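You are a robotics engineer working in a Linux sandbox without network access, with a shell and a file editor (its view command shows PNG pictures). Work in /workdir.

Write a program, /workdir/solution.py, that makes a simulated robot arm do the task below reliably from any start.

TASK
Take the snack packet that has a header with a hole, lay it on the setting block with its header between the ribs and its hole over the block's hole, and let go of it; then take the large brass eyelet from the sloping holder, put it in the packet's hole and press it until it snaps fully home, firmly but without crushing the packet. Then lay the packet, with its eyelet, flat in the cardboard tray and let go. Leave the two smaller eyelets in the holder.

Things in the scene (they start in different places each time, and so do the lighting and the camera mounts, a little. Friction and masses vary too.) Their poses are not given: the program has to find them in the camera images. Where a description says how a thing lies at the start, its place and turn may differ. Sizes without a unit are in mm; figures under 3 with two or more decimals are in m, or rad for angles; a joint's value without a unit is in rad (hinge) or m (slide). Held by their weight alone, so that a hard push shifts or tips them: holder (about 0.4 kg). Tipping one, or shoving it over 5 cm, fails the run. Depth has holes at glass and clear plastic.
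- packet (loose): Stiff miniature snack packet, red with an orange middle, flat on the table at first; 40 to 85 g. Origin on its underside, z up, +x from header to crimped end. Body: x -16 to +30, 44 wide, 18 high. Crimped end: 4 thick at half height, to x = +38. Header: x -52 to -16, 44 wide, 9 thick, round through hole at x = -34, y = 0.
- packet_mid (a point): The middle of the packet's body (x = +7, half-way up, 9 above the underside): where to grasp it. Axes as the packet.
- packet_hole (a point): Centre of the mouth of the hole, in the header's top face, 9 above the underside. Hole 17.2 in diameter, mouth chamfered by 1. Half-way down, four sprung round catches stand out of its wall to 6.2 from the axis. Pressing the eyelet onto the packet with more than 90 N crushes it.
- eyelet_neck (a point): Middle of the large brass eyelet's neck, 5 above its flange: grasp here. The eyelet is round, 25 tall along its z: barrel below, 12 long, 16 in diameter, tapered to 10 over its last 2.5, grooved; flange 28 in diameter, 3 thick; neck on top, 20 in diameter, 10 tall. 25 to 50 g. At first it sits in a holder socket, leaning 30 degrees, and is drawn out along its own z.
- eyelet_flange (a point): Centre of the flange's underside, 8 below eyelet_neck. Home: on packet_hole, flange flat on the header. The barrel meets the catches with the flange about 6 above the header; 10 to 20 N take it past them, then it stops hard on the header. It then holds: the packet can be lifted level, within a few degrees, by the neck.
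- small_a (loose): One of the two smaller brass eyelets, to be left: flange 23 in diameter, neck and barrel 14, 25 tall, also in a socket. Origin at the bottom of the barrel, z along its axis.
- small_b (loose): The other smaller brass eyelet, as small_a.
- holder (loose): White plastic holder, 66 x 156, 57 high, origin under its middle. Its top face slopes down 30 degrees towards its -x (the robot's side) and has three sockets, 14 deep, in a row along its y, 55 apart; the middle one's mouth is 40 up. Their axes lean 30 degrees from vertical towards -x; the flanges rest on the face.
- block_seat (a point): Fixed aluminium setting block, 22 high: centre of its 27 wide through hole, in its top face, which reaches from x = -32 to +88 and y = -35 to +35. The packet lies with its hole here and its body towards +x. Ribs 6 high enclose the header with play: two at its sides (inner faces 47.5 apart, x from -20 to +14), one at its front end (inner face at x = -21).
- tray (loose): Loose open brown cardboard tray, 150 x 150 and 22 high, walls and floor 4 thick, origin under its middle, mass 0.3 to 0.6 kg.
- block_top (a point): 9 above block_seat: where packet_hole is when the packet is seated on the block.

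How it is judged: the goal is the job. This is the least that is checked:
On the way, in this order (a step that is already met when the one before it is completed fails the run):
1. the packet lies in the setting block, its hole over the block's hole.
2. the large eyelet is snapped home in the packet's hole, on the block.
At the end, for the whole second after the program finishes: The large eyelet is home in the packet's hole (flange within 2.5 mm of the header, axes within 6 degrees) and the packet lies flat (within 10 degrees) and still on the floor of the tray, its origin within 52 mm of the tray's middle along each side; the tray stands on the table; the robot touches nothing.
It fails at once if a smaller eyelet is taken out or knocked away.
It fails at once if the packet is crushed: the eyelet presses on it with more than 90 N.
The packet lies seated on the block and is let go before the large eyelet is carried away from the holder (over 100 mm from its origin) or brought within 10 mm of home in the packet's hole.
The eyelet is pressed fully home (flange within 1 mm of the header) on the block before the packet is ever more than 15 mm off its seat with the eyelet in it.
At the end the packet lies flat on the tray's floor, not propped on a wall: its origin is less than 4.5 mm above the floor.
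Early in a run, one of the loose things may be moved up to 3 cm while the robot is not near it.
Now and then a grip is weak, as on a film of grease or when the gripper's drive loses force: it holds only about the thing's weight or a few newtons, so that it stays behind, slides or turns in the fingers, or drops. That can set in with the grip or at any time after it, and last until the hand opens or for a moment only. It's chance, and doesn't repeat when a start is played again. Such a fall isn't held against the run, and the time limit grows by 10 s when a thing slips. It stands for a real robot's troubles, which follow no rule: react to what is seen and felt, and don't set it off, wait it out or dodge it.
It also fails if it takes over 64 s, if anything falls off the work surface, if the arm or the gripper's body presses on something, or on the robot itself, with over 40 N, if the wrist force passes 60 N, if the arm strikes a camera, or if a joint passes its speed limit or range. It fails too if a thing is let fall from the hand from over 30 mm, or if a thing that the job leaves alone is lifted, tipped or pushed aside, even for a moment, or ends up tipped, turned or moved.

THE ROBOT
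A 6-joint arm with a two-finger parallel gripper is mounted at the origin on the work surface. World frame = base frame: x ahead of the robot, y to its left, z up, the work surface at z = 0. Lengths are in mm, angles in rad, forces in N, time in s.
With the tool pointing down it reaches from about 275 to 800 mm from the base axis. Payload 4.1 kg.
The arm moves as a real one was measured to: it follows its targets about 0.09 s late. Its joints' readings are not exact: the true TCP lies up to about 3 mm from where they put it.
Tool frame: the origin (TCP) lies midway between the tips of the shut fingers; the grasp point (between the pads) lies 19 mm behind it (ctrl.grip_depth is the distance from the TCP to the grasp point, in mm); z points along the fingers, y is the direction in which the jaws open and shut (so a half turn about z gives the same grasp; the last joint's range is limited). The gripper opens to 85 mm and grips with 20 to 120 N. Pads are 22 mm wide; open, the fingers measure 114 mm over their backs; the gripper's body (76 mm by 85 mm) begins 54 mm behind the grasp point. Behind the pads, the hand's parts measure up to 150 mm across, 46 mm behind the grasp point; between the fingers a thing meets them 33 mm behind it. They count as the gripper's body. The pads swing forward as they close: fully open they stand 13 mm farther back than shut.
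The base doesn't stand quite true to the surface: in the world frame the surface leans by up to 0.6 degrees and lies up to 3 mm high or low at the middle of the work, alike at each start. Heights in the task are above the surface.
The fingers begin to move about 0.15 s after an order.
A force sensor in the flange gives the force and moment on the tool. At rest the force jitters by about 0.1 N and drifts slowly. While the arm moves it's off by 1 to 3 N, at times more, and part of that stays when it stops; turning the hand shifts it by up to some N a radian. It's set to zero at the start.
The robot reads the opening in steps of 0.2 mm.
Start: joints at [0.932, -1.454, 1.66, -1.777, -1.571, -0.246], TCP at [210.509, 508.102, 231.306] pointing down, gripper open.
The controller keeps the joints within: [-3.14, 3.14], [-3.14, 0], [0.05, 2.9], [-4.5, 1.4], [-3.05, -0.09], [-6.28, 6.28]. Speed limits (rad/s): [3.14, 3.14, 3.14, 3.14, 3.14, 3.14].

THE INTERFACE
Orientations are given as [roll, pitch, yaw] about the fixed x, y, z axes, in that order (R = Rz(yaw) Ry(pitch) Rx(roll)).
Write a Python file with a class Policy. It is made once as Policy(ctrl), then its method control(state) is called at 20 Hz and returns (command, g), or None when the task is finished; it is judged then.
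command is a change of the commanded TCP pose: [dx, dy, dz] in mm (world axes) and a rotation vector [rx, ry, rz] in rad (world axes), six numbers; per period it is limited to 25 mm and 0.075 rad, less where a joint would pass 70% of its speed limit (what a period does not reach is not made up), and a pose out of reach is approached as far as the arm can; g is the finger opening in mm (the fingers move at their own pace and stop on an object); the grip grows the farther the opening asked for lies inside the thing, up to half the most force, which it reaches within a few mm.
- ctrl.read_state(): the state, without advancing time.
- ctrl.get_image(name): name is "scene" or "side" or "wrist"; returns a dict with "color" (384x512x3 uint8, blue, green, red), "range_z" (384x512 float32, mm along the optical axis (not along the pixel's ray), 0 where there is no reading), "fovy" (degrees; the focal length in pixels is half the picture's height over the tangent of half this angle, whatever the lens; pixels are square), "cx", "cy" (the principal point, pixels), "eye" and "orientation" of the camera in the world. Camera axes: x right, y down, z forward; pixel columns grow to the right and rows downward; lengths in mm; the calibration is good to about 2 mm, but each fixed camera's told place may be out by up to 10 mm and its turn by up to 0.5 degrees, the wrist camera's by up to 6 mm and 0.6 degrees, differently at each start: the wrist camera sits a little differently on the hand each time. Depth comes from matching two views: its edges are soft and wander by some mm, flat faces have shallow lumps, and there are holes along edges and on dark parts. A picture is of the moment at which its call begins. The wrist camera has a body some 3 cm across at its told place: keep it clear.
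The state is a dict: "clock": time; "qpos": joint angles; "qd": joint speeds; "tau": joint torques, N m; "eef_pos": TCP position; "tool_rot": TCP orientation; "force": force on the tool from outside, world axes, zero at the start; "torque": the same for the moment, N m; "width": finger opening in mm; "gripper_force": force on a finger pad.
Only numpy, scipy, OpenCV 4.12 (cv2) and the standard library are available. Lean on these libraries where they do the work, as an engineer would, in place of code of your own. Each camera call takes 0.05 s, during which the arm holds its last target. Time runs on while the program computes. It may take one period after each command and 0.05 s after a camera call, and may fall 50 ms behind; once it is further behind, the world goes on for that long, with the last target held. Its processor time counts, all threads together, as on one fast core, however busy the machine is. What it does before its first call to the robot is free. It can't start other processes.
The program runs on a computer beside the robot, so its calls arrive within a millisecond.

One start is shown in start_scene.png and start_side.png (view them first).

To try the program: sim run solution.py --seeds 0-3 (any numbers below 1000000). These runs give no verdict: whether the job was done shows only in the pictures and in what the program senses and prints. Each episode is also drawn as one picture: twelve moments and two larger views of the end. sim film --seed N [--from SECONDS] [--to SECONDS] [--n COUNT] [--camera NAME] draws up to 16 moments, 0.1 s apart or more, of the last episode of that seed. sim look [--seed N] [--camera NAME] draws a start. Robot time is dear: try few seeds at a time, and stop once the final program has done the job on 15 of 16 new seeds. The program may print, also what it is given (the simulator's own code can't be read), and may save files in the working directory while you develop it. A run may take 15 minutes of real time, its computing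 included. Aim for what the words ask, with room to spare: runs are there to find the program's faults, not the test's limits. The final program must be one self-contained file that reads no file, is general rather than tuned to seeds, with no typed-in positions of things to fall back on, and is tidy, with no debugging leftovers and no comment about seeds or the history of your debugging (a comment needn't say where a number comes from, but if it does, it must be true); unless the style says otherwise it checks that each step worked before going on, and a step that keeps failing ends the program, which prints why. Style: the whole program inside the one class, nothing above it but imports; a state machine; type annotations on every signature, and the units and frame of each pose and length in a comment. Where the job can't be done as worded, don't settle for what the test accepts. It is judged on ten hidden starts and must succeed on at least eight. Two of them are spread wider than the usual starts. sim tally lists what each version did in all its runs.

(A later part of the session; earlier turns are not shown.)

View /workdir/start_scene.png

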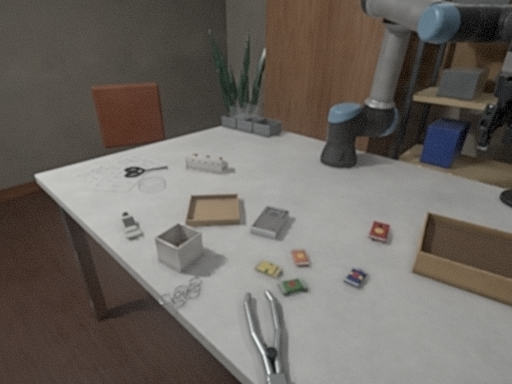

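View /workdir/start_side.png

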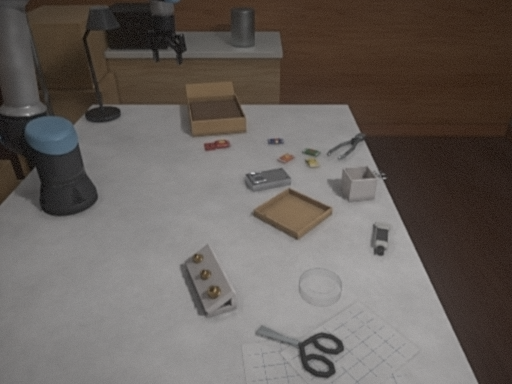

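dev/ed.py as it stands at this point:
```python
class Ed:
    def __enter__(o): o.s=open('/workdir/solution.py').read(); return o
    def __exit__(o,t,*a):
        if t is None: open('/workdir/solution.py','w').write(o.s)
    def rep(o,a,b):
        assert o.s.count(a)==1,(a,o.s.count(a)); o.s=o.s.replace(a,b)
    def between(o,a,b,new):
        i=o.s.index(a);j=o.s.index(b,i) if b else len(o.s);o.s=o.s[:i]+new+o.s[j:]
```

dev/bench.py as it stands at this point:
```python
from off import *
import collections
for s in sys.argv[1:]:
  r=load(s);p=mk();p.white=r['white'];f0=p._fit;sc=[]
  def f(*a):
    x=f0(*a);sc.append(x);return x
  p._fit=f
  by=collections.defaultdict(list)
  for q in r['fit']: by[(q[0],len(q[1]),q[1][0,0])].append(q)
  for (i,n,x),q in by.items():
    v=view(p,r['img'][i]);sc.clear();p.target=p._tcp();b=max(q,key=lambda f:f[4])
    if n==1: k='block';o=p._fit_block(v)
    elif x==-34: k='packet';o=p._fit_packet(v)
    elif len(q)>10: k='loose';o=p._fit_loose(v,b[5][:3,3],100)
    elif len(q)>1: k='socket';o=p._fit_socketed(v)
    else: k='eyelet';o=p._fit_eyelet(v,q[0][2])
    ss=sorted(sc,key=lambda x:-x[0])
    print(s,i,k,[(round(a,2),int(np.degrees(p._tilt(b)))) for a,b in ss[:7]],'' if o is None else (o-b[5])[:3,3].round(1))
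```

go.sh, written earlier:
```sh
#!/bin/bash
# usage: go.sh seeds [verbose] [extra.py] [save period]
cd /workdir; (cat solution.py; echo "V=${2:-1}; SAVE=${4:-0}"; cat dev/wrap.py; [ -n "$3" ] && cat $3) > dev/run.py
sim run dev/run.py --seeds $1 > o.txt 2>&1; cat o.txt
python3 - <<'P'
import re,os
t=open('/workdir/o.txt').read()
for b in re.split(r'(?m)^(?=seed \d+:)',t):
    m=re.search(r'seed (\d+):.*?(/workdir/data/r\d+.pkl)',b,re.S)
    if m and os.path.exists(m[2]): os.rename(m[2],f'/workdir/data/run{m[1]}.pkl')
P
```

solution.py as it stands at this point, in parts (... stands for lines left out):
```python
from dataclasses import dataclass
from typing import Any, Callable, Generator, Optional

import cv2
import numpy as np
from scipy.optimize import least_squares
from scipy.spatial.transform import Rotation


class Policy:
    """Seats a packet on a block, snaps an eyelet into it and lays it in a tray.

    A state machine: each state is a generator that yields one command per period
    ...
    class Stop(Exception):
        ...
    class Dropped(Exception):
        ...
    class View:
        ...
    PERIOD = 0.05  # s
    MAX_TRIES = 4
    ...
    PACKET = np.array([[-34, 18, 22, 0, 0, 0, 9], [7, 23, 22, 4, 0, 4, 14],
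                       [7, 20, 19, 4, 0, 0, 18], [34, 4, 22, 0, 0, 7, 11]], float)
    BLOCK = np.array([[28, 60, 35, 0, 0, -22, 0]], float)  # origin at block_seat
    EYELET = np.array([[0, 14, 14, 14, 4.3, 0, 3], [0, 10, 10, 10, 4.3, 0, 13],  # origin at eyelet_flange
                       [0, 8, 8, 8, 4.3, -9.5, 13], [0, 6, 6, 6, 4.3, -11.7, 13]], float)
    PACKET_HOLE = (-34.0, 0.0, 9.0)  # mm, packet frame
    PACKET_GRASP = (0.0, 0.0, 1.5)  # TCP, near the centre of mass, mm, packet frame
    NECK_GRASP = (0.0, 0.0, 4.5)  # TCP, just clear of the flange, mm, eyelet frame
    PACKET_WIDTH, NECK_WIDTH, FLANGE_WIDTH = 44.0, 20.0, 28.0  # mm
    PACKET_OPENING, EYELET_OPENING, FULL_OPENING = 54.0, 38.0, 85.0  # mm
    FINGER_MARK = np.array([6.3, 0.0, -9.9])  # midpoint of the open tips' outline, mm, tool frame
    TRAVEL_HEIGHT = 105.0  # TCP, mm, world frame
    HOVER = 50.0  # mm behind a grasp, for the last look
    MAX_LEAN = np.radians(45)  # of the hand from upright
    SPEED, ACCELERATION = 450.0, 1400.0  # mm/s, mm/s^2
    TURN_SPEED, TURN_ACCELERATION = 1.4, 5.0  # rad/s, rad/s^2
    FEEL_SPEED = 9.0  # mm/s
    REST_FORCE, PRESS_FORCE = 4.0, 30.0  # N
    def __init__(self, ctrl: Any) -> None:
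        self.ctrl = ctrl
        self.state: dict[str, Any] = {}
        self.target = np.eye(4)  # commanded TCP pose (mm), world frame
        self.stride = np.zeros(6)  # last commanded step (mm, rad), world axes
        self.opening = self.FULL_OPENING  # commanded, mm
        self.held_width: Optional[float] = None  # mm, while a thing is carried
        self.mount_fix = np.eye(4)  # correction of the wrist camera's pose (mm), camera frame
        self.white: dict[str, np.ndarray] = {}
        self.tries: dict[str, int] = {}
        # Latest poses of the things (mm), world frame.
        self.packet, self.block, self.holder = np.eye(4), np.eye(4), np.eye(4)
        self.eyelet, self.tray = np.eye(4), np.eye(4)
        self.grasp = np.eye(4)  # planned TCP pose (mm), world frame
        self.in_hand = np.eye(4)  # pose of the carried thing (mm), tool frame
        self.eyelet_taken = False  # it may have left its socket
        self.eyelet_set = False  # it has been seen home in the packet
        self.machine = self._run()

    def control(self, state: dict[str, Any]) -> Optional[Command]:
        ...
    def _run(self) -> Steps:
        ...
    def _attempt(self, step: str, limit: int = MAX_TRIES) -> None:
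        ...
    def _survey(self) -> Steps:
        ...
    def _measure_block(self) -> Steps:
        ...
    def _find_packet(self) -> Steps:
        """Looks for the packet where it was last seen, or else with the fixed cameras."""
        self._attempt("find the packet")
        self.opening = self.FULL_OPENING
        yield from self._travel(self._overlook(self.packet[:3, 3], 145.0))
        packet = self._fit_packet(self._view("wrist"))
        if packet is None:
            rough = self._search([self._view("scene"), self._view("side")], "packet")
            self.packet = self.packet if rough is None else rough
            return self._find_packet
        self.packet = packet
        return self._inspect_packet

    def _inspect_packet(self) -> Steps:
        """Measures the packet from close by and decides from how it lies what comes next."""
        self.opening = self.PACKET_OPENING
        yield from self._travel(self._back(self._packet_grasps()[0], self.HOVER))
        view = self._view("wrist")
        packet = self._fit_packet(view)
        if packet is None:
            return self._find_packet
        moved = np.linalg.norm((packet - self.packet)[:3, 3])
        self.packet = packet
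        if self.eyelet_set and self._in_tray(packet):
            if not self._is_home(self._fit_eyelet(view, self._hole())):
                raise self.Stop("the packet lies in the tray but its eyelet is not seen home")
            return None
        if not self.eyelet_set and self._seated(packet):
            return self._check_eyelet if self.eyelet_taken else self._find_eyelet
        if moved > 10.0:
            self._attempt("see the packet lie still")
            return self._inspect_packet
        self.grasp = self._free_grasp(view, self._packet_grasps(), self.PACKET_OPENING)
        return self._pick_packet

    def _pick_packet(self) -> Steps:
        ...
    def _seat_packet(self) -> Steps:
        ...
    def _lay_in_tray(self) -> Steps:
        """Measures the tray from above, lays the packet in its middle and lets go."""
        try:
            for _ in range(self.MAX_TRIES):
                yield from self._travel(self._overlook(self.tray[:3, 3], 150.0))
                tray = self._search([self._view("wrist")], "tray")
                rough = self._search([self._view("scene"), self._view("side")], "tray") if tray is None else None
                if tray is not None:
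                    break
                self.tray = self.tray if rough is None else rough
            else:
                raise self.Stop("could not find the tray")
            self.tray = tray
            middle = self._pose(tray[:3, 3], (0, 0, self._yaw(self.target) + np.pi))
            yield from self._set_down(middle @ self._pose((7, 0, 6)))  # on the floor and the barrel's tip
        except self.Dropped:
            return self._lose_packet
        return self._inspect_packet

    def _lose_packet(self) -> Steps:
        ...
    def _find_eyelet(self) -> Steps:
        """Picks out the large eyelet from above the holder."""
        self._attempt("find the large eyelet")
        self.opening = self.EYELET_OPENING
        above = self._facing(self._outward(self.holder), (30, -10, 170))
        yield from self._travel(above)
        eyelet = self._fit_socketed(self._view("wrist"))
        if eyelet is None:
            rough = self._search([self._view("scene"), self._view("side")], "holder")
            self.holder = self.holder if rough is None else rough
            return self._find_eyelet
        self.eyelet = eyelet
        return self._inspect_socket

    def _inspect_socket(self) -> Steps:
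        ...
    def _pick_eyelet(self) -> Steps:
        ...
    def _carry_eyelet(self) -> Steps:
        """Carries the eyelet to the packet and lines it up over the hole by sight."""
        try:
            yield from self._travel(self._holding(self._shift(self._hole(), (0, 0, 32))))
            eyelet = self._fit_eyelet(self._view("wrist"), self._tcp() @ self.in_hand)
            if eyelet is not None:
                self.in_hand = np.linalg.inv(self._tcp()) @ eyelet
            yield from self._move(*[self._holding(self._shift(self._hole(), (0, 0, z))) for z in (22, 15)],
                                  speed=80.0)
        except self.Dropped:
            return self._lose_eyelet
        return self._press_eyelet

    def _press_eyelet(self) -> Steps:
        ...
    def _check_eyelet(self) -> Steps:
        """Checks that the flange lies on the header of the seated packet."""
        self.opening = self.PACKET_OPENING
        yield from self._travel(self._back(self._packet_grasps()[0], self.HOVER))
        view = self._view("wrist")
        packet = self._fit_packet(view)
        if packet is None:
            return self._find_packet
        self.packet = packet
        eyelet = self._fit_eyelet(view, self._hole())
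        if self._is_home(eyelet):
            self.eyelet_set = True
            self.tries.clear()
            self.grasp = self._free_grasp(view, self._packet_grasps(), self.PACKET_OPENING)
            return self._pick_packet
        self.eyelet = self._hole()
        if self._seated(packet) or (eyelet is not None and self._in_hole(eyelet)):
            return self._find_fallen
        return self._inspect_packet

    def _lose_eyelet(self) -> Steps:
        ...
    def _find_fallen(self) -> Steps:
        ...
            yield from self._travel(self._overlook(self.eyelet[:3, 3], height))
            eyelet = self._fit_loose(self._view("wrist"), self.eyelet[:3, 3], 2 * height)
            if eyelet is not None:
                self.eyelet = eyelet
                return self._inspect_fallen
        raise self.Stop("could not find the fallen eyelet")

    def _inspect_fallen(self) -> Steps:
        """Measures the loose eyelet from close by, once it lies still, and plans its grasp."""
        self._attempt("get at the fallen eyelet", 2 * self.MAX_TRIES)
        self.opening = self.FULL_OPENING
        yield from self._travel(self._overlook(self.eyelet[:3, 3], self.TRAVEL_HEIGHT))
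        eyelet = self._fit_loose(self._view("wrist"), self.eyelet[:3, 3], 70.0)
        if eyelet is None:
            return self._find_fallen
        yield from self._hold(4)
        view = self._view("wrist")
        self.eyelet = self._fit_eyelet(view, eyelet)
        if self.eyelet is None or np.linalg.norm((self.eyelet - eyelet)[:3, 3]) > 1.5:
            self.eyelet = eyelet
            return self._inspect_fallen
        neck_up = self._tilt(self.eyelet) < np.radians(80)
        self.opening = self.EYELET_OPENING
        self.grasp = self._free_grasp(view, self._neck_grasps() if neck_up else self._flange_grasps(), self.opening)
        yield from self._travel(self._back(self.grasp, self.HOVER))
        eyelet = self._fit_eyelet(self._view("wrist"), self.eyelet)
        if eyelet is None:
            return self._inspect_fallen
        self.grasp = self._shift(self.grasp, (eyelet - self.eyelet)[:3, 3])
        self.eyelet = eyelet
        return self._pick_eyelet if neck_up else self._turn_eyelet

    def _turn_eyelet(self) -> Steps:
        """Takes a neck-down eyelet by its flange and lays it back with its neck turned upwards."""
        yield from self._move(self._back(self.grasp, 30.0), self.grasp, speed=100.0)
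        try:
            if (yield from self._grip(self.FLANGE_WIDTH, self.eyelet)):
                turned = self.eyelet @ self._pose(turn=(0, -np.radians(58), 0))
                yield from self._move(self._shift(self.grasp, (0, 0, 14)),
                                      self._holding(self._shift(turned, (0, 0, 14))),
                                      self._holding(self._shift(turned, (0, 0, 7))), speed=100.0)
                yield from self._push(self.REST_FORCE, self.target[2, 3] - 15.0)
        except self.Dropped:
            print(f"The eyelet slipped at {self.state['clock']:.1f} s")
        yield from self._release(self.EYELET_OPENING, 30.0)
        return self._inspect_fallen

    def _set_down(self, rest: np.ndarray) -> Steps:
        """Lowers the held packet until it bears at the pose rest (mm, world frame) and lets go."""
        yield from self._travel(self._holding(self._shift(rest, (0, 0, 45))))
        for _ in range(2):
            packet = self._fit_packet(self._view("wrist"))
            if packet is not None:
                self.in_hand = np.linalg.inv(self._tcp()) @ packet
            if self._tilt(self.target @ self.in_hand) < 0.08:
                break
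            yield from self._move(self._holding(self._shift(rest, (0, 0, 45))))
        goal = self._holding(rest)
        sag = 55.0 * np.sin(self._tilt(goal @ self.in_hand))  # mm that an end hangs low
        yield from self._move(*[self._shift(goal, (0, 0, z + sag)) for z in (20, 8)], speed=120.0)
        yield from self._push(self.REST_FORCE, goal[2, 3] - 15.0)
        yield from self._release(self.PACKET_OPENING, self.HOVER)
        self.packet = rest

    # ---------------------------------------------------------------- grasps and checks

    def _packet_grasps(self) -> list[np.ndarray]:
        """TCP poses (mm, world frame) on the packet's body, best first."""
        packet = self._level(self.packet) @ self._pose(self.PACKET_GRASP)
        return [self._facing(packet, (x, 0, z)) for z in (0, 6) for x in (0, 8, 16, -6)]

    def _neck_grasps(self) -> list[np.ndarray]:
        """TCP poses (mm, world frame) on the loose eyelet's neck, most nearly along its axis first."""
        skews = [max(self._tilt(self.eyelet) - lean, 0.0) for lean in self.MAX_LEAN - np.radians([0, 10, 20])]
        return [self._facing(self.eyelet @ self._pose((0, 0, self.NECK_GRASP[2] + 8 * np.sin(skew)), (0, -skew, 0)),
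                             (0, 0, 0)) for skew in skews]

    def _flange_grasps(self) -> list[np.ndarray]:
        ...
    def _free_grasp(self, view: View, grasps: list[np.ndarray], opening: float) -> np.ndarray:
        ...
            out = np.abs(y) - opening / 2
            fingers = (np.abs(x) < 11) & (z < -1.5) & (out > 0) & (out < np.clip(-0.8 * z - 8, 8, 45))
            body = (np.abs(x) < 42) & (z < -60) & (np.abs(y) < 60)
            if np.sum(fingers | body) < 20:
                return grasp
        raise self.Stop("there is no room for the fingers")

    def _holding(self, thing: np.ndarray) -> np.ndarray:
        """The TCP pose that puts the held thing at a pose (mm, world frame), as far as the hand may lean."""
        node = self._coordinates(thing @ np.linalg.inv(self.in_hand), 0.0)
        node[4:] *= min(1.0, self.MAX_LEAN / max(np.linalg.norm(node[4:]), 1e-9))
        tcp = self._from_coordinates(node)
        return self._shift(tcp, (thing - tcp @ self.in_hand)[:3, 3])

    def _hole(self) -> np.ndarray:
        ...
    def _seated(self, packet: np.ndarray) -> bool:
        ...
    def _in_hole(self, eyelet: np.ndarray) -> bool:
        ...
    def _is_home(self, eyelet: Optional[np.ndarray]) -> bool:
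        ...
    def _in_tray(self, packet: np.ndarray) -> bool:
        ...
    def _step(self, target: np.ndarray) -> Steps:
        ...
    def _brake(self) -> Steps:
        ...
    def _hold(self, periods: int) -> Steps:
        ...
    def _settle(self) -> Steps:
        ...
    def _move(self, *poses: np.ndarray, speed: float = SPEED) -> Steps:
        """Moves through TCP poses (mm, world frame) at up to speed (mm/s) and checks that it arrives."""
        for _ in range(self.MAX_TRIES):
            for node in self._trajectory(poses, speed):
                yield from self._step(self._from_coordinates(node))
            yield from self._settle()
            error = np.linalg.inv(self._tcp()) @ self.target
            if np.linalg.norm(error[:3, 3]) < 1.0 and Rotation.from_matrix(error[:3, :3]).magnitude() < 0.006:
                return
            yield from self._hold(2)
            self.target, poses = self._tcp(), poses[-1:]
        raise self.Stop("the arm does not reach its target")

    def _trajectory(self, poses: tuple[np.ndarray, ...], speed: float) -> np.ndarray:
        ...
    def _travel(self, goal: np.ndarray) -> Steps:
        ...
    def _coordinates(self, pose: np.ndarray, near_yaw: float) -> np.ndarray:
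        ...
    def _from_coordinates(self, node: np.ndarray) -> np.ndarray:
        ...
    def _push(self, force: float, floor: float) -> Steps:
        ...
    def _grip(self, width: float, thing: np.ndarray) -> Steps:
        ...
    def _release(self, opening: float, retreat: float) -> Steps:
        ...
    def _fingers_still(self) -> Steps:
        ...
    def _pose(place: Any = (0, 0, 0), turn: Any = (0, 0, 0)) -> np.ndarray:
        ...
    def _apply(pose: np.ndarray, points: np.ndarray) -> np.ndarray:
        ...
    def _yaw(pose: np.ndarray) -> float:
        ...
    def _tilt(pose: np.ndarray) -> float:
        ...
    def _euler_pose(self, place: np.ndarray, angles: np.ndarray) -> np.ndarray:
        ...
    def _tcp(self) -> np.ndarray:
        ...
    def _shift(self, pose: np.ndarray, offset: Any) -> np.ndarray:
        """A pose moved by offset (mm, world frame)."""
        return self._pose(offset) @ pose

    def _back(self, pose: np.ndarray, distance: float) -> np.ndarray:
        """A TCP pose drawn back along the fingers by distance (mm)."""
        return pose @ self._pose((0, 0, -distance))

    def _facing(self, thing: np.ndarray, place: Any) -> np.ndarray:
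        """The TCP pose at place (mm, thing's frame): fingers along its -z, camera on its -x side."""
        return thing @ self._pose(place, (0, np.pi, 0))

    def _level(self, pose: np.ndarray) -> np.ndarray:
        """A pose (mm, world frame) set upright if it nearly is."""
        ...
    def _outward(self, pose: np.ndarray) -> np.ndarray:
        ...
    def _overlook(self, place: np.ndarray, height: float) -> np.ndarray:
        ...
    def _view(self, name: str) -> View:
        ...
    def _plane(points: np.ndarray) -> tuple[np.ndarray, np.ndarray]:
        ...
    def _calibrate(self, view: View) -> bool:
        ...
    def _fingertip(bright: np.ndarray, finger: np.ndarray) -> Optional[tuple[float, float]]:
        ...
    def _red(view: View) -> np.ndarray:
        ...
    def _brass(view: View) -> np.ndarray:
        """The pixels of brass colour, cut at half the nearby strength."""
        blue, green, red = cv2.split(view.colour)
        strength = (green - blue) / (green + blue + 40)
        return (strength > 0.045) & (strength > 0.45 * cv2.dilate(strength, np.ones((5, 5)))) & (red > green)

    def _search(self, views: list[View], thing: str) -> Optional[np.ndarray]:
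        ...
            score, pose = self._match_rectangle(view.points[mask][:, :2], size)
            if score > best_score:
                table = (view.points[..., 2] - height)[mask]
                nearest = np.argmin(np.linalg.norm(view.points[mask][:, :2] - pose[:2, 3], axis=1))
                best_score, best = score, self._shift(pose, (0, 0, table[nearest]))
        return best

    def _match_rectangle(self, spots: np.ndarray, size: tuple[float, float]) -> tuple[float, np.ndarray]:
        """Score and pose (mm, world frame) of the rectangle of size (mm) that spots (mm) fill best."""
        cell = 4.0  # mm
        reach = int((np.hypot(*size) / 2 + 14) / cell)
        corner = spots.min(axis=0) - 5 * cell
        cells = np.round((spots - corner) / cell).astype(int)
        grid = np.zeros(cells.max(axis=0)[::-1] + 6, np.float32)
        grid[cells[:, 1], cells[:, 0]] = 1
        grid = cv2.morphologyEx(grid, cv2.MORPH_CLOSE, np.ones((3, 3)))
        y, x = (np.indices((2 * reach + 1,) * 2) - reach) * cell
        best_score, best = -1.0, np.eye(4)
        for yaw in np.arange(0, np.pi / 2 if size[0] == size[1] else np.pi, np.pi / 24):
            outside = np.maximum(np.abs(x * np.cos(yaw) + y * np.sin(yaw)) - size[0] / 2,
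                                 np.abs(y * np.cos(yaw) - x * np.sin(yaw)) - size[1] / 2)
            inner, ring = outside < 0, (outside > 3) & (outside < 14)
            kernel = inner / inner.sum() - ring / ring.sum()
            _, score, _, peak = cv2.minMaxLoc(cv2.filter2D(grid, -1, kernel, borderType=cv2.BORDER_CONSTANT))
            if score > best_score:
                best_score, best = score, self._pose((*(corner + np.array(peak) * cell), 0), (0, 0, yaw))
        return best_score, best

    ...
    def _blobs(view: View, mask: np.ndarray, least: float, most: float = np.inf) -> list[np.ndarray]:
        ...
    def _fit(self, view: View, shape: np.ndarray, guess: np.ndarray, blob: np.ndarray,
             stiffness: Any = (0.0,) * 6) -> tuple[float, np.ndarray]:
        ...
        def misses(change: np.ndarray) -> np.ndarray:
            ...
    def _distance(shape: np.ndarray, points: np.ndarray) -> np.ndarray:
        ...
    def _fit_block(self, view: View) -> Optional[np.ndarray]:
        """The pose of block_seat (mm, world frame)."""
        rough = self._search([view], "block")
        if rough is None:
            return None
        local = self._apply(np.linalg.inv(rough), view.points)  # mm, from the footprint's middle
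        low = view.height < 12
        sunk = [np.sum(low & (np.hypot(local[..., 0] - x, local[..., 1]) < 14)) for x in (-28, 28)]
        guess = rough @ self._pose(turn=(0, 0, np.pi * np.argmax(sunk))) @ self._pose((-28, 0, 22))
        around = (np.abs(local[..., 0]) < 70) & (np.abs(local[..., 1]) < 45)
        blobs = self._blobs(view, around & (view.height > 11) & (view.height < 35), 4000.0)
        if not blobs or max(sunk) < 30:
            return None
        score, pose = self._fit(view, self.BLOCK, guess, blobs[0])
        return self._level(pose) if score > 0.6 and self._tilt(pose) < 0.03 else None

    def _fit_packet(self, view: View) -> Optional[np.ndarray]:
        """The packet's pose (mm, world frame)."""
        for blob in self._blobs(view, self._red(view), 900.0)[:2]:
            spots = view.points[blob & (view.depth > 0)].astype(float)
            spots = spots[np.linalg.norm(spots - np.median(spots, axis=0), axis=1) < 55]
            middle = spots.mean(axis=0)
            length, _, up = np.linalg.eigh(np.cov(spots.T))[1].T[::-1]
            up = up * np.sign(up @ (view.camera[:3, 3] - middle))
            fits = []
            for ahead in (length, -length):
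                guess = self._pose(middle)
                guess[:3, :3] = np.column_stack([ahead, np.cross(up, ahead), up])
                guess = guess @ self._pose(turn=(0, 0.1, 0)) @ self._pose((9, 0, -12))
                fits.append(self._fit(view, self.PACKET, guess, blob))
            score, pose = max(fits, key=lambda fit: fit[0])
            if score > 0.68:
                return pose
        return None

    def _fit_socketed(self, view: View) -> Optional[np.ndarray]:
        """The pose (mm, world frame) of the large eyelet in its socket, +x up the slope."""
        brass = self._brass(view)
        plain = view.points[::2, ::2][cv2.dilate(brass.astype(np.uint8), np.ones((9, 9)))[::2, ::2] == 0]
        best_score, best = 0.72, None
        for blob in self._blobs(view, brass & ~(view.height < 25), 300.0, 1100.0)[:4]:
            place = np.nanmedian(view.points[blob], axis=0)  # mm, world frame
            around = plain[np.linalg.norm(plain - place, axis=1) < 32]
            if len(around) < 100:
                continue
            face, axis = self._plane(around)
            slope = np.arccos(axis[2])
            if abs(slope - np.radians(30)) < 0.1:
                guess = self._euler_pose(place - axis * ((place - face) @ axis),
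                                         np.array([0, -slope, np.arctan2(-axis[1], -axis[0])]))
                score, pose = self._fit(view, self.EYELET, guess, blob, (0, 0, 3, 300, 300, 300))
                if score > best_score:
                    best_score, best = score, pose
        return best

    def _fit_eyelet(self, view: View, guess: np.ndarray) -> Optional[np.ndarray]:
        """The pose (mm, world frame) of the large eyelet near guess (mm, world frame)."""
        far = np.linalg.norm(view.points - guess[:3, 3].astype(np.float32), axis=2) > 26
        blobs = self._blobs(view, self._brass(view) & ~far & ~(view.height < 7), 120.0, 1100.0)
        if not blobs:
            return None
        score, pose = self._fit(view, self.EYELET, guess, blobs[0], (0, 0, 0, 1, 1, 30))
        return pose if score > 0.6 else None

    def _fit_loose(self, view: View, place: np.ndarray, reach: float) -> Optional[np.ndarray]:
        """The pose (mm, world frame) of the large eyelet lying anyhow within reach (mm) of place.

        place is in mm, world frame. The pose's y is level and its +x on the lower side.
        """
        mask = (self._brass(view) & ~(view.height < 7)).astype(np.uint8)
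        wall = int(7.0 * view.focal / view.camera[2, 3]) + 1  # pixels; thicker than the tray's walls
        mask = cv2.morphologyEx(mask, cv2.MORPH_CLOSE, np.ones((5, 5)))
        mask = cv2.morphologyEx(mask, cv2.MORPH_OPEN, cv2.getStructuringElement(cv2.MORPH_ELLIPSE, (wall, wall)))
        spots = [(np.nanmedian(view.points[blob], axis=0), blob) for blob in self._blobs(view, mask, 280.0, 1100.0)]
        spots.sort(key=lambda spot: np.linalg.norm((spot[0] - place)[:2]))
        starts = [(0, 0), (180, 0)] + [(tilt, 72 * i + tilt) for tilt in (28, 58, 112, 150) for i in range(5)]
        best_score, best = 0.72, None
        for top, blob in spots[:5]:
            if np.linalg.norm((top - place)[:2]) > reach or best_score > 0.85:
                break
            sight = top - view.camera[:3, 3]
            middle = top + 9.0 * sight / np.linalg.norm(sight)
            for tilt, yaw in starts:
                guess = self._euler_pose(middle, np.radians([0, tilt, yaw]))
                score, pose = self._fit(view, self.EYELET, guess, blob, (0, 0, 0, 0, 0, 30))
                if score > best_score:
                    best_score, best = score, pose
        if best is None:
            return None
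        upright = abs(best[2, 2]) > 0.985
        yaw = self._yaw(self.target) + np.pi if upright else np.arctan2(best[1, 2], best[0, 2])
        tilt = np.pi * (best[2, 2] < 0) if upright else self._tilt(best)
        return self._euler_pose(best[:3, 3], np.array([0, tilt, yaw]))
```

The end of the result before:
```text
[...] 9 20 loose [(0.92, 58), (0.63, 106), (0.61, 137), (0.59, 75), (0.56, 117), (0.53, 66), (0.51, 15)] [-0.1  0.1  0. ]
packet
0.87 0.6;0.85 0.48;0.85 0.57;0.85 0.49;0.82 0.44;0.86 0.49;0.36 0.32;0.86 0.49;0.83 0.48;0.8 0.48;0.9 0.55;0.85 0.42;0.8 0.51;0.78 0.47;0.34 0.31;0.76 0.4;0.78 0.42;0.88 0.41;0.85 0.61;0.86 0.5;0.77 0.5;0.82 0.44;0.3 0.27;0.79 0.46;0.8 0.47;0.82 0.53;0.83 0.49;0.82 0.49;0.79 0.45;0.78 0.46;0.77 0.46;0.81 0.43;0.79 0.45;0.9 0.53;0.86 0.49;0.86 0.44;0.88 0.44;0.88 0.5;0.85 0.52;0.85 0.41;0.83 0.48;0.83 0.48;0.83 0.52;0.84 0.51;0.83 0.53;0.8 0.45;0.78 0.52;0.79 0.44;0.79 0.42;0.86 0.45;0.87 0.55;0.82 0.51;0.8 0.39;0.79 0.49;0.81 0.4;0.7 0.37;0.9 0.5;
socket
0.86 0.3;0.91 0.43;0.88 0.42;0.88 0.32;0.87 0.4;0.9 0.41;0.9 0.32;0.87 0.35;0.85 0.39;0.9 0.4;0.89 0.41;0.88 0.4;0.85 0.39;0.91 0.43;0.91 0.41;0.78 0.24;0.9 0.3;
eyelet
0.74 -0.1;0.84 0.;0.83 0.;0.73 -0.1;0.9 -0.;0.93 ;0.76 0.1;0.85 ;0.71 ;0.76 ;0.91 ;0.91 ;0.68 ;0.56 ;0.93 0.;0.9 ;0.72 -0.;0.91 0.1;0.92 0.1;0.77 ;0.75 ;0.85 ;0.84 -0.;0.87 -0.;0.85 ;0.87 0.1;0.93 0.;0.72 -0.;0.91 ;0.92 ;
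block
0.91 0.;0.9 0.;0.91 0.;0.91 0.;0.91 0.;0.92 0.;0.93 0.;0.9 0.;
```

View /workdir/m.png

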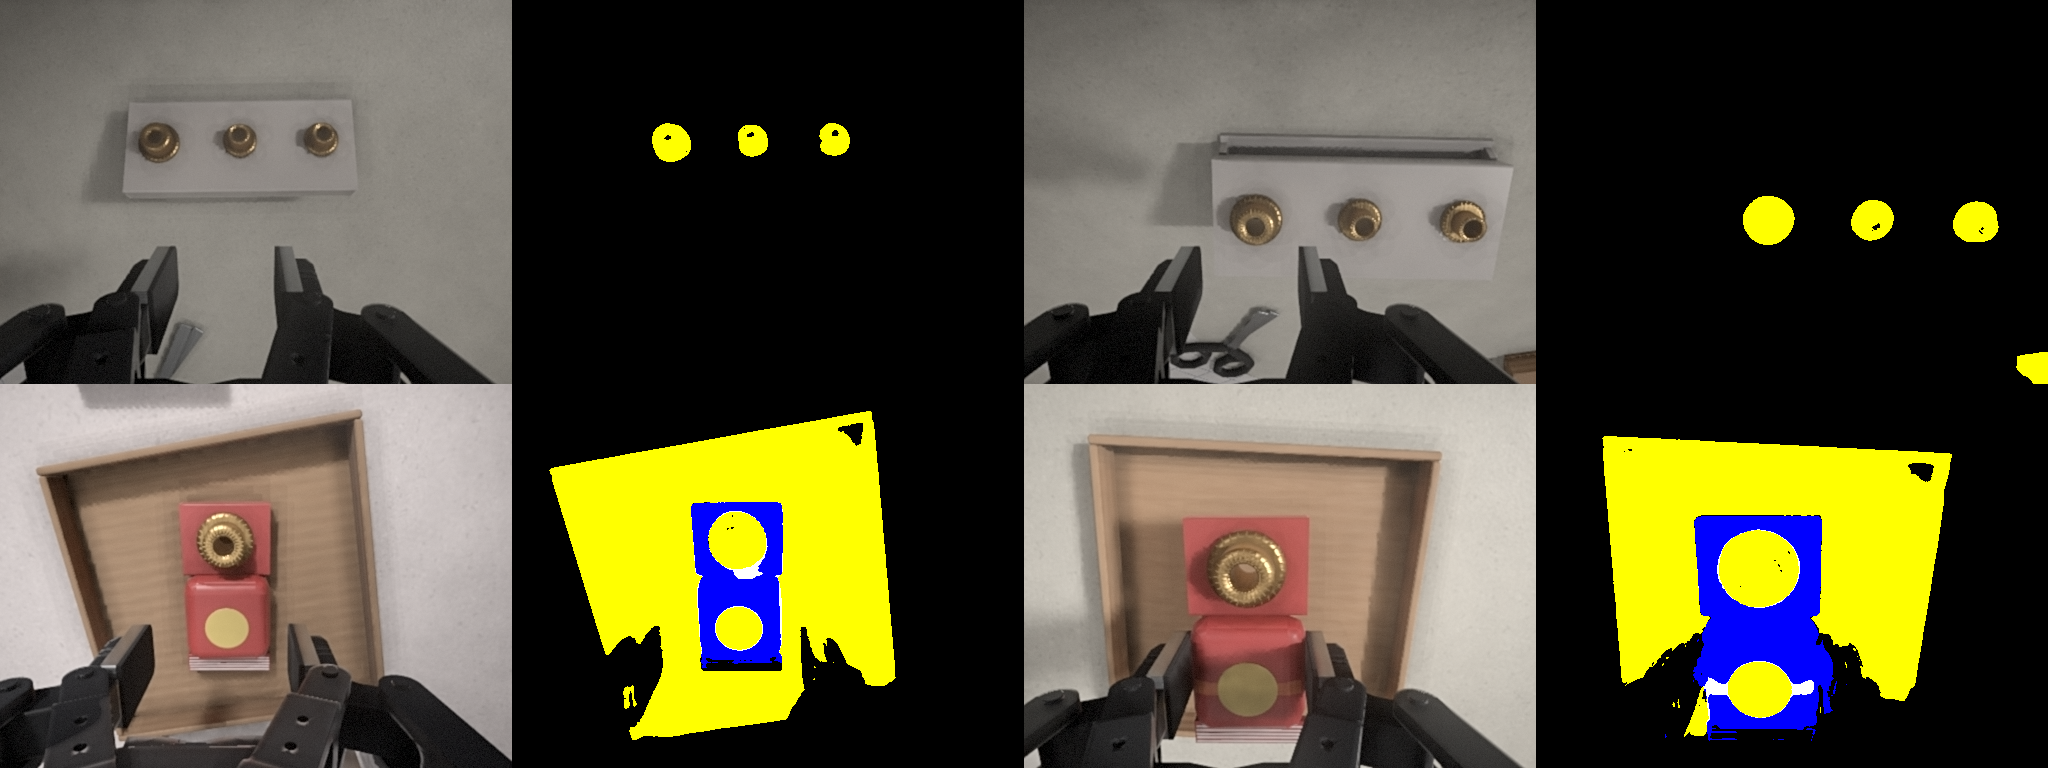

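```bash
cd /workdir/dev; python3 - <<'E'
from ed import Ed
with Ed() as e:
    e.rep("from scipy.spatial.transform","from scipy.spatial import cKDTree\nfrom scipy.spatial.transform")
    e.rep('''        return (strength > 0.045) & (strength > 0.45 * cv2.dilate(strength, np.ones((5, 5)))) & (red > green)''',
'''        return ((strength > 0.045) & (strength > 0.45 * cv2.dilate(strength, np.ones((5, 5))))
                & (red > green) & (red - green < 2.5 * (green - blue)))''')
    e.rep("score > 0.68:","score > 0.62:")
    e.rep('''        best_score, best = 0.72, None
        for blob in''','''        best_score, best = 0.62, None
        for blob in''')
    e.rep("return pose if score > 0.6 else None","return pose if score > 0.55 else None")
    e.rep("score > 0.6 and self._tilt","score > 0.7 and self._tilt")
    e.between("        spots = [(np.nanmedian","            sight = top",'''        spots = []
        for blob in self._blobs(view, mask, 280.0, 1100.0):
            top = np.nanmedian(view.points[blob], axis=0)  # mm, world frame
            relief = np.ptp(np.nanpercentile(view.height[blob], (10, 95)))  # mm; printed discs have none
            if relief > 5.0 and np.linalg.norm((top - place)[:2]) < reach:
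                spots.append((top, blob))
        spots.sort(key=lambda spot: np.linalg.norm((spot[0] - place)[:2]))
        starts = [(0, 0), (180, 0)] + [(tilt, 72 * i + tilt) for tilt in (28, 58, 112, 150) for i in range(5)]
        best_score, best = 0.64, None
        for top, blob in spots[:5]:
            if best_score > 0.75:
                break
''')
    e.between("    def _inspect_fallen(","    def _set_down(",'''    def _inspect_fallen(self) -> Steps:
        """Measures the loose eyelet from close by, checks that it lies still and plans its grasp."""
        self._attempt("get at the fallen eyelet", 2 * self.MAX_TRIES)
        self.opening = self.FULL_OPENING
        yield from self._travel(self._overlook(self.eyelet[:3, 3], self.TRAVEL_HEIGHT))
        view = self._view("wrist")
        eyelet, packet = self._fit_loose(view, self.eyelet[:3, 3], 70.0), self._fit_packet(view)
        if eyelet is None:
            return self._find_fallen
        if packet is not None and np.linalg.norm((packet - self.packet)[:3, 3]) < 10.0:
            self.packet = packet  # the fall may have nudged it
        self.eyelet, self.opening = eyelet, self.EYELET_OPENING
        by_neck = self._free_grasp(view, self._neck_grasps(), self.opening)
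        if not by_neck:
            if not self._free_grasp(view, self._flange_grasps(), self.opening):
                raise self.Stop("there is no room for the fingers at the fallen eyelet")
            self.spot = self._free_spot()
        yield from self._travel(self._back(self.grasp, self.HOVER))
        again = self._fit_eyelet(self._view("wrist"), eyelet)
        if again is None or np.linalg.norm((again - eyelet)[:3, 3]) > 4.0 or again[:3, 2] @ eyelet[:3, 2] < 0.98:
            return self._inspect_fallen
        shift = (again - eyelet)[:3, 3]  # mm, world frame
        self.grasp = self._shift(self.grasp, shift)
        jaws = self.grasp[:3, 1] @ eyelet[:3, :3]  # eyelet frame
        self.eyelet = self._shift(eyelet, shift) @ self._pose(turn=(0, 0, np.arctan2(-jaws[0], jaws[1])))
        return self._pick_eyelet if by_neck else self._turn_eyelet

    def _turn_eyelet(self) -> Steps:
        """Takes the eyelet by its flange and lays it on a free spot with its neck turned upwards."""
        yield from self._move(self._back(self.grasp, 30.0), self.grasp, speed=100.0)
        if not (yield from self._grip(self.FLANGE_WIDTH, self.eyelet)):
            yield from self._release(self.EYELET_OPENING, 30.0)
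            return self._inspect_fallen
        # The hand leans across the arm's reach, where the wrist has room either way.
        across = np.arctan2(self.spot[1], self.spot[0]) + np.pi / 2
        across += np.pi * (np.cos(across - self._yaw(self.target)) > 0)
        self.eyelet = self._euler_pose(self.spot + (0, 0, 22), np.array([0, np.radians(55), across]))
        try:
            yield from self._travel(self._holding(self.eyelet))
            yield from self._push(self.REST_FORCE, self.target[2, 3] - 18.0)
        except self.Dropped:
            return self._lose_eyelet
        yield from self._release(self.EYELET_OPENING, 30.0)
        return self._inspect_fallen

''')
    e.between("    def _neck_grasps(","    def _holding(",'''    def _rolls(self) -> list[np.ndarray]:
        """The eyelet's pose (mm, world frame) turned about its axis to where the jaws can lie nearly level."""
        if self.MAX_LEAN < self._tilt(self.eyelet) < np.radians(150):
            return [self.eyelet]
        rolls = [self.eyelet @ self._pose(turn=(0, 0, roll)) for roll in np.arange(8) * np.pi / 4]
        return sorted(rolls, key=lambda roll: -roll[:3, 1] @ self.target[:3, 1])

    def _neck_grasps(self) -> list[np.ndarray]:
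        """TCP poses (mm, world frame) on the loose eyelet's neck, most nearly along its axis first."""
        skews = np.maximum(self._tilt(self.eyelet) - np.radians([44, 35, 25]), 0.0)
        skews = skews[skews < np.radians(36)] if skews[0] > 0 else [0.0]
        return [self._facing(roll @ self._pose((0, 0, self.NECK_GRASP[2] + 8 * np.sin(skew)), (0, -skew, 0)))
                for skew in skews for roll in self._rolls()]

    def _flange_grasps(self) -> list[np.ndarray]:
        """TCP poses (mm, world frame) across the loose eyelet's flange, leaning to the neck's side first."""
        return [self._facing(roll @ self._pose((0, 0, 1.5), (0, -skew, 0)), (0, 0, -5))
                for skew in self._tilt(self.eyelet) - np.radians([29, 15, 0, -20]) for roll in self._rolls()]

    def _free_grasp(self, view: View, grasps: list[np.ndarray], opening: float) -> bool:
        """Plans the first TCP pose (mm, world frame) with room for the hand, opening (mm) wide, if any."""
        hand = self._apply(np.linalg.inv(self._tcp()), view.points)[..., 2] < 8
        usable = (cv2.dilate(hand.astype(np.uint8), np.ones((21, 21))) == 0) & (view.depth > 0)
        points = view.points[::2, ::2][usable[::2, ::2]]
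        for grasp in grasps:
            x, y, z = self._apply(np.linalg.inv(grasp), points).T  # mm, tool frame
            out = np.abs(y) - opening / 2
            fingers = (np.abs(x) < 11) & (z < -1.5) & (out > 0) & (out < np.clip(-0.8 * z - 8, 8, 45))
            body = (np.abs(x) < 42) & (z < -60) & (np.abs(y) < 60)
            wrist = np.linalg.norm(self._back(grasp, 300.0)[:2, 3])  # mm from the base axis
            if np.sum(fingers | body) < 20 and -grasp[2, 2] > np.cos(self.MAX_LEAN) and 270 < wrist < 800:
                self.grasp = grasp
                return True
        return False

    def _plan_packet_grasp(self, view: View) -> None:
        if not self._free_grasp(view, self._packet_grasps(), self.PACKET_OPENING):
            raise self.Stop("there is no room for the fingers at the packet")

    def _free_spot(self) -> np.ndarray:
        """The bare place on the table (mm, world frame), in easy reach, that is nearest to the eyelet."""
        views = [self._view("scene"), self._view("side")]
        taken = np.concatenate([view.points[(view.height > 7) & (view.height < 80)] for view in views])[:, :2]
        taken = taken[np.linalg.norm(taken - self.eyelet[:2, 3], axis=1) > 40]
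        spots = self.eyelet[:2, 3] + 20.0 * (np.indices((25, 25)).reshape(2, -1).T - 12)
        spots = spots[np.abs(np.linalg.norm(spots, axis=1) - 450) < 110]
        spots = spots[cKDTree(taken).query(spots, k=[5])[0][:, 0] > 85]
        if len(spots) == 0:
            raise self.Stop("there is no free spot on which to turn the eyelet")
        nearest = spots[np.argmin(np.linalg.norm(spots - self.eyelet[:2, 3], axis=1))]
        return np.append(nearest, self.block[2, 3] + self.BLOCK[0, 5])

''')
    e.s=e.s.replace("self.grasp = self._free_grasp(view, self._packet_grasps(), self.PACKET_OPENING)","self._plan_packet_grasp(view)")
    e.rep("def _facing(self, thing: np.ndarray, place: Any) ->","def _facing(self, thing: np.ndarray, place: Any = (0, 0, 0)) ->")
    e.rep("        self.eyelet_taken = False ","        self.spot = np.zeros(3)  # where to lay a fallen eyelet, mm, world frame\n        self.eyelet_taken = False ")
    e.rep("self._hole(), (0, 0, 32))))","self._hole(), (0, 0, 24))))")
    e.rep('''            yield from self._move(*[self._holding(self._shift(self._hole(), (0, 0, z))) for z in (22, 15)],
                                  speed=80.0)''','''            yield from self._move(self._holding(self._shift(self._hole(), (0, 0, 14))), speed=60.0)''')
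    e.between("        try:\n            for _ in range(self.MAX_TRIES):\n                yield from self._travel(self._overlook(self.tray","            middle = self._pose(tray",'''        self._attempt("lay the packet in the tray", 2 * self.MAX_TRIES)
        try:
            yield from self._travel(self._overlook(self.tray[:3, 3], 150.0))
            tray = self._search([self._view("wrist")], "tray")
            if tray is None:
                self.tray = self._relocate("tray", self.tray)
                return self._lay_in_tray
            self.tray = tray
''')
    e.rep('''            rough = self._search([self._view("scene"), self._view("side")], "packet")
            self.packet = self.packet if rough is None else rough
''','''            self.packet = self._relocate("packet", self.packet)
''')
    e.rep('''            rough = self._search([self._view("scene"), self._view("side")], "holder")
            self.holder = self.holder if rough is None else rough
''','''            self.holder = self._relocate("holder", self.holder)
''')
    e.rep('''    def _match_rectangle(''','''    def _relocate(self, thing: str, last: np.ndarray) -> np.ndarray:
        """A thing's rough pose (mm, world frame) by the fixed cameras, or last if they do not see it."""
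        rough = self._search([self._view("scene"), self._view("side")], thing)
        return last if rough is None else rough

    def _match_rectangle(''')
E
OMP_NUM_THREADS=1 python3 bench.py 6 7 8 9 > b.txt; grep loose b.txt; grep eyelet b.txt | awk '{print $4}' | tr -d '[(,' | tr '\n' ' '; cd ..;  dev/go.sh 6-7 1 dev/dropE.py 20 | grep -v _search | awk '/^seed|peaks/{print; on=0} /_carry/{on=1} on' | sed 's/\[0\.[0-9]*, 0\.[0-9]*, 0\.[0-9., ]*\]//' | cut -c1-150
```

```text
6 10 loose [(0.87, 34), (0.86, 33), (0.86, 32), (0.7, 159), (0.7, 159), (0.69, 43), (0.68, 157)] [ 0.6  1.6 -4.6]
6 11 loose [(0.93, 29), (0.93, 29), (0.93, 29), (0.93, 29), (0.71, 160), (0.71, 160), (0.71, 34)] [ 0.5  1.7 -5.5]
7 10 loose [] 
7 11 loose [] 
8 13 loose [(0.86, 56), (0.85, 56), (0.62, 70), (0.62, 112), (0.58, 116), (0.56, 126), (0.53, 75)] [0.1 0.3 0.1]
8 14 loose [(0.93, 56), (0.69, 110), (0.67, 137), (0.62, 73), (0.54, 123), (0.53, 52), (0.52, 31)] [0.  0.2 0. ]
9 10 loose [(0.78, 176), (0.78, 176), (0.78, 178), (0.77, 176), (0.69, 173), (0.68, 5), (0.67, 172)] [-0.1 -0.1  0.3]
9 11 loose [(0.79, 177), (0.78, 177), (0.75, 170), (0.74, 166), (0.71, 4), (0.71, 15), (0.68, 172)] [ 0.1 -0.1 -1.1]
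9 14 loose [(0.88, 179), (0.88, 179), (0.86, 178), (0.77, 172), (0.75, 4), (0.75, 170), (0.75, 4)] [ 0.   0.  -0.1]
9 17 loose [(0.83, 109), (0.69, 55), (0.62, 138), (0.6, 139), (0.55, 43), (0.54, 144), (0.51, 66)] [-0.  -0.1  0.1]
9 20 loose [(0.92, 58), (0.63, 106), (0.61, 137), (0.59, 75), (0.56, 117), (0.53, 66), (0.51, 15)] [-0.1  0.1  0. ]
0.71 0.56 0.93 0.9 0.72 0.9 0.91 0.77 0.75 0.85 0.84 0.87 0.85 0.87 0.93 0.73 0.92 0.93 seed 6: ran (38.48 s, 1.88 s of it while the program computed)
  peaks (forces smoothed over 0.04 s; joint_speed as a share of its limit): {'wrist_N': 29.13, 'joint_speed': 0.6}
     15.4 _carry_eyelet
     17.3 _lose_eyelet
    The eyelet slipped at 17.3 s
     18.1 _find_fallen
     19.1     _fit_loose  #10  [452.1 -14.   38.3] [  -0.    34.7 -132.8]  | tool [ 32.4   8.1 151.6] [-180.   -34.7  -46.6] 0.59s
     19.1 _inspect_fallen
     20.5     _fit_loose  #11  [451.8 -14.   38.5] [   0.    32.7 -134. ]  | tool [30.1 10.  66.4] [-180.   -32.7  -45.4] 0.67s
     20.5     _fit_packet  #11 [0.52, 0.86] [488.3 -11.5  22.1] [ 0.5  0.  -0.1]  | tool [-6.4 12.  82.8] [-179.5   -0.  -179.2] | blk [-0.2  0.4 -0.3
     22.4     _fit_eyelet  #12 [0.88] [452.1 -14.4  39.4] [  -0.8   32.6 -134. ]  | tool [-0.7 -0.1 53.7] [179.2   0.1 -45. ] | hole [-2.2 -2.8  8.3] 
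     22.4 _pick_eyelet
     24.2 _carry_eyelet
     25.8     _fit_eyelet  #13 [0.76] [454.  -11.9  54.5] [-0.7  1.  -0.2]  | tool [ 0.3 -0.4  5.1] [ 179.3   -1.  -180. ] | hole [-0.3 -0.1 23.4] [-1
     26.2 _press_eyelet
     26.2 _push
     29.4 _check_eyelet
     30.1     _fit_packet  #14 [0.45, 0.85] [488.3 -12.1  22. ] [-0.3 -0.  -0.6]  | tool [-0.  -0.6 51.6] [ 179.7    0.  -179.5] | blk [-0.2  0.2 -0.5
     30.1     _fit_eyelet  #14 [0.92] [454.1 -11.6  31.2] [ 1.3  1.4 -0.6]  | tool [34.1 -0.1 42.4] [-178.7   -1.4 -179.5] | hole [-0.2  0.1  0.2] [1.
     30.1 _pick_packet
     31.2 _lay_in_tray
     34.0     _fit_packet  #16 [0.41, 0.83] [680.2 -45.6  50.2] [ 1.   0.7 -1.1]  | tool [-0.3 -0.1  2.2] [-179.3   -0.7 -179.5] 0.05s
     34.7 _push
     36.8 _inspect_packet
     37.0     _fit_packet  #17 [0.46, 0.81] [679.7 -45.6   5.3] [ 0.5  3.  -0.7]  | tool [-0.1 -0.1 52. ] [-179.4   -3.  -180. ] 0.06s
     37.0     _fit_eyelet  #17 [0.9] [645.9 -45.5  16.2] [ 0.8  2.  -0.6]  | tool [33.8 -0.4 41.1] [-179.2   -2.  -180. ] | hole [-0.4 -0.3  0.2] [ 0.
    Done at 37.0 s
seed 7: ran (59.1 s, 2.9 s of it while the program computed)
  peaks (forces smoothed over 0.04 s; joint_speed as a share of its limit): {'wrist_N': 28.56, 'joint_speed': 0.62}
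     17.8 _carry_eyelet
     19.3 _lose_eyelet
    The eyelet slipped at 19.3 s
     20.1 _find_fallen
     21.0     _fit_loose  #10  [ 474.8 -246.3   11.1] [180.    0.  173.5]  | tool [  18.1 -141.5  178.8] [ 0. -0. -0.] 0.51s
     21.0 _inspect_fallen
     22.4     _fit_loose  #11  [ 473.  -247.2   11.9] [180.    0.  173.5]  | tool [31.4  8.8 93. ] [ 0. -0. -0.] 0.62s
     22.4     _fit_packet  #11 [] None  0.00s
     24.6     _fit_eyelet  #14 [0.86] [ 472.2 -245.7   11.1] [178.   -0.2 173.5]  | tool [ 0.2  1.6 44.1] [-23.4 -19.9  48.8] | hole [   8.7 -167.3  -
     24.6 _turn_eyelet
     28.2 _push
     30.4 _inspect_fallen
     31.7     _fit_loose  #15  [ 354.6 -205.7   12.7] [-180.    71.  -119.5]  | tool [28.1  9.4 92.3] [ -0.  -70.9  -1. ] 0.65s
     31.7     _fit_packet  #15 [] None  0.00s
     33.5     _fit_eyelet  #18 [0.9] [ 354.4 -205.5   11.7] [-179.7   70.8 -119.5]  | tool [ 1.   0.2 46. ] [-179.9  -80.2 -179.8] | hole [-112.9 -140
     33.5 _turn_eyelet
     36.9 _push
     38.6 _inspect_fallen
     39.7     _fit_loose  #19  [ 333.6 -205.4   10.4] [ 0.  56.7 64.6]  | tool [30.5 11.  94.6] [-180.   -56.7  173.9] 0.57s
     39.7     _fit_packet  #19 [] None  0.00s
     41.5     _fit_eyelet  #20 [0.92] [ 332.8 -205.1    9.3] [ 2.  59.2 64.7]  | tool [ 0.7  0.7 56.9] [-178.1  -15.2  180. ] | hole [-134.3 -142.6  -
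     41.5 _pick_eyelet
     43.4 _carry_eyelet
     45.7     _fit_eyelet  #21 [0.69] [482.2 -78.4  54.6] [ 2.   0.  -6.4]  | tool [1.3 0.2 6.4] [-178.   -12.6  180. ] | hole [-0.1  0.4 23.6] [1.6 0
     46.2 _press_eyelet
     46.2 _push
     49.5 _check_eyelet
     50.5     _fit_packet  #22 [0.36, 0.77] [516.8 -82.7  22. ] [ 0.5 -0.2 -6.4]  | tool [-0.9 -0.3 51.4] [-179.5    0.2  180. ] | blk [ 1.2 -0.3 -0.5
     50.5     _fit_eyelet  #22 [0.89] [482.6 -79.   31. ] [ 2.1 -0.5 -6.4]  | tool [33.5 -0.5 42.4] [-177.9    0.5  180. ] | hole [-0.4 -0.   0.1] [ 1
     50.5 _pick_packet
     51.7 _lay_in_tray
     54.4     _fit_packet  #24 [0.37, 0.82] [701.9 147.4  53.1] [ 1.  -0.2 -5.9]  | tool [ 0.3 -0.2  2. ] [-178.5    0.4  179.5] 0.06s
     55.1 _push
     57.3 _inspect_packet
     57.6     _fit_packet  #25 [0.42, 0.86] [702.8 147.9   7.5] [ 0.8  2.9 -6.1]  | tool [-0.6  0.5 52.4] [-179.1   -2.9  179.7] 0.05s
     57.6     _fit_eyelet  #25 [0.92] [668.9 151.4  18.2] [ 1.5  1.8 -6.1]  | tool [33.5  0.1 41.7] [-178.5   -1.8  179.7] | hole [-0.6 -0.1 -0. ] [ 0
    Done at 57.6 s
seed 6 drawn, picture: /workdir/pics/film_30_6.png
seed 7 drawn, picture: /workdir/pics/film_30_7.png
```

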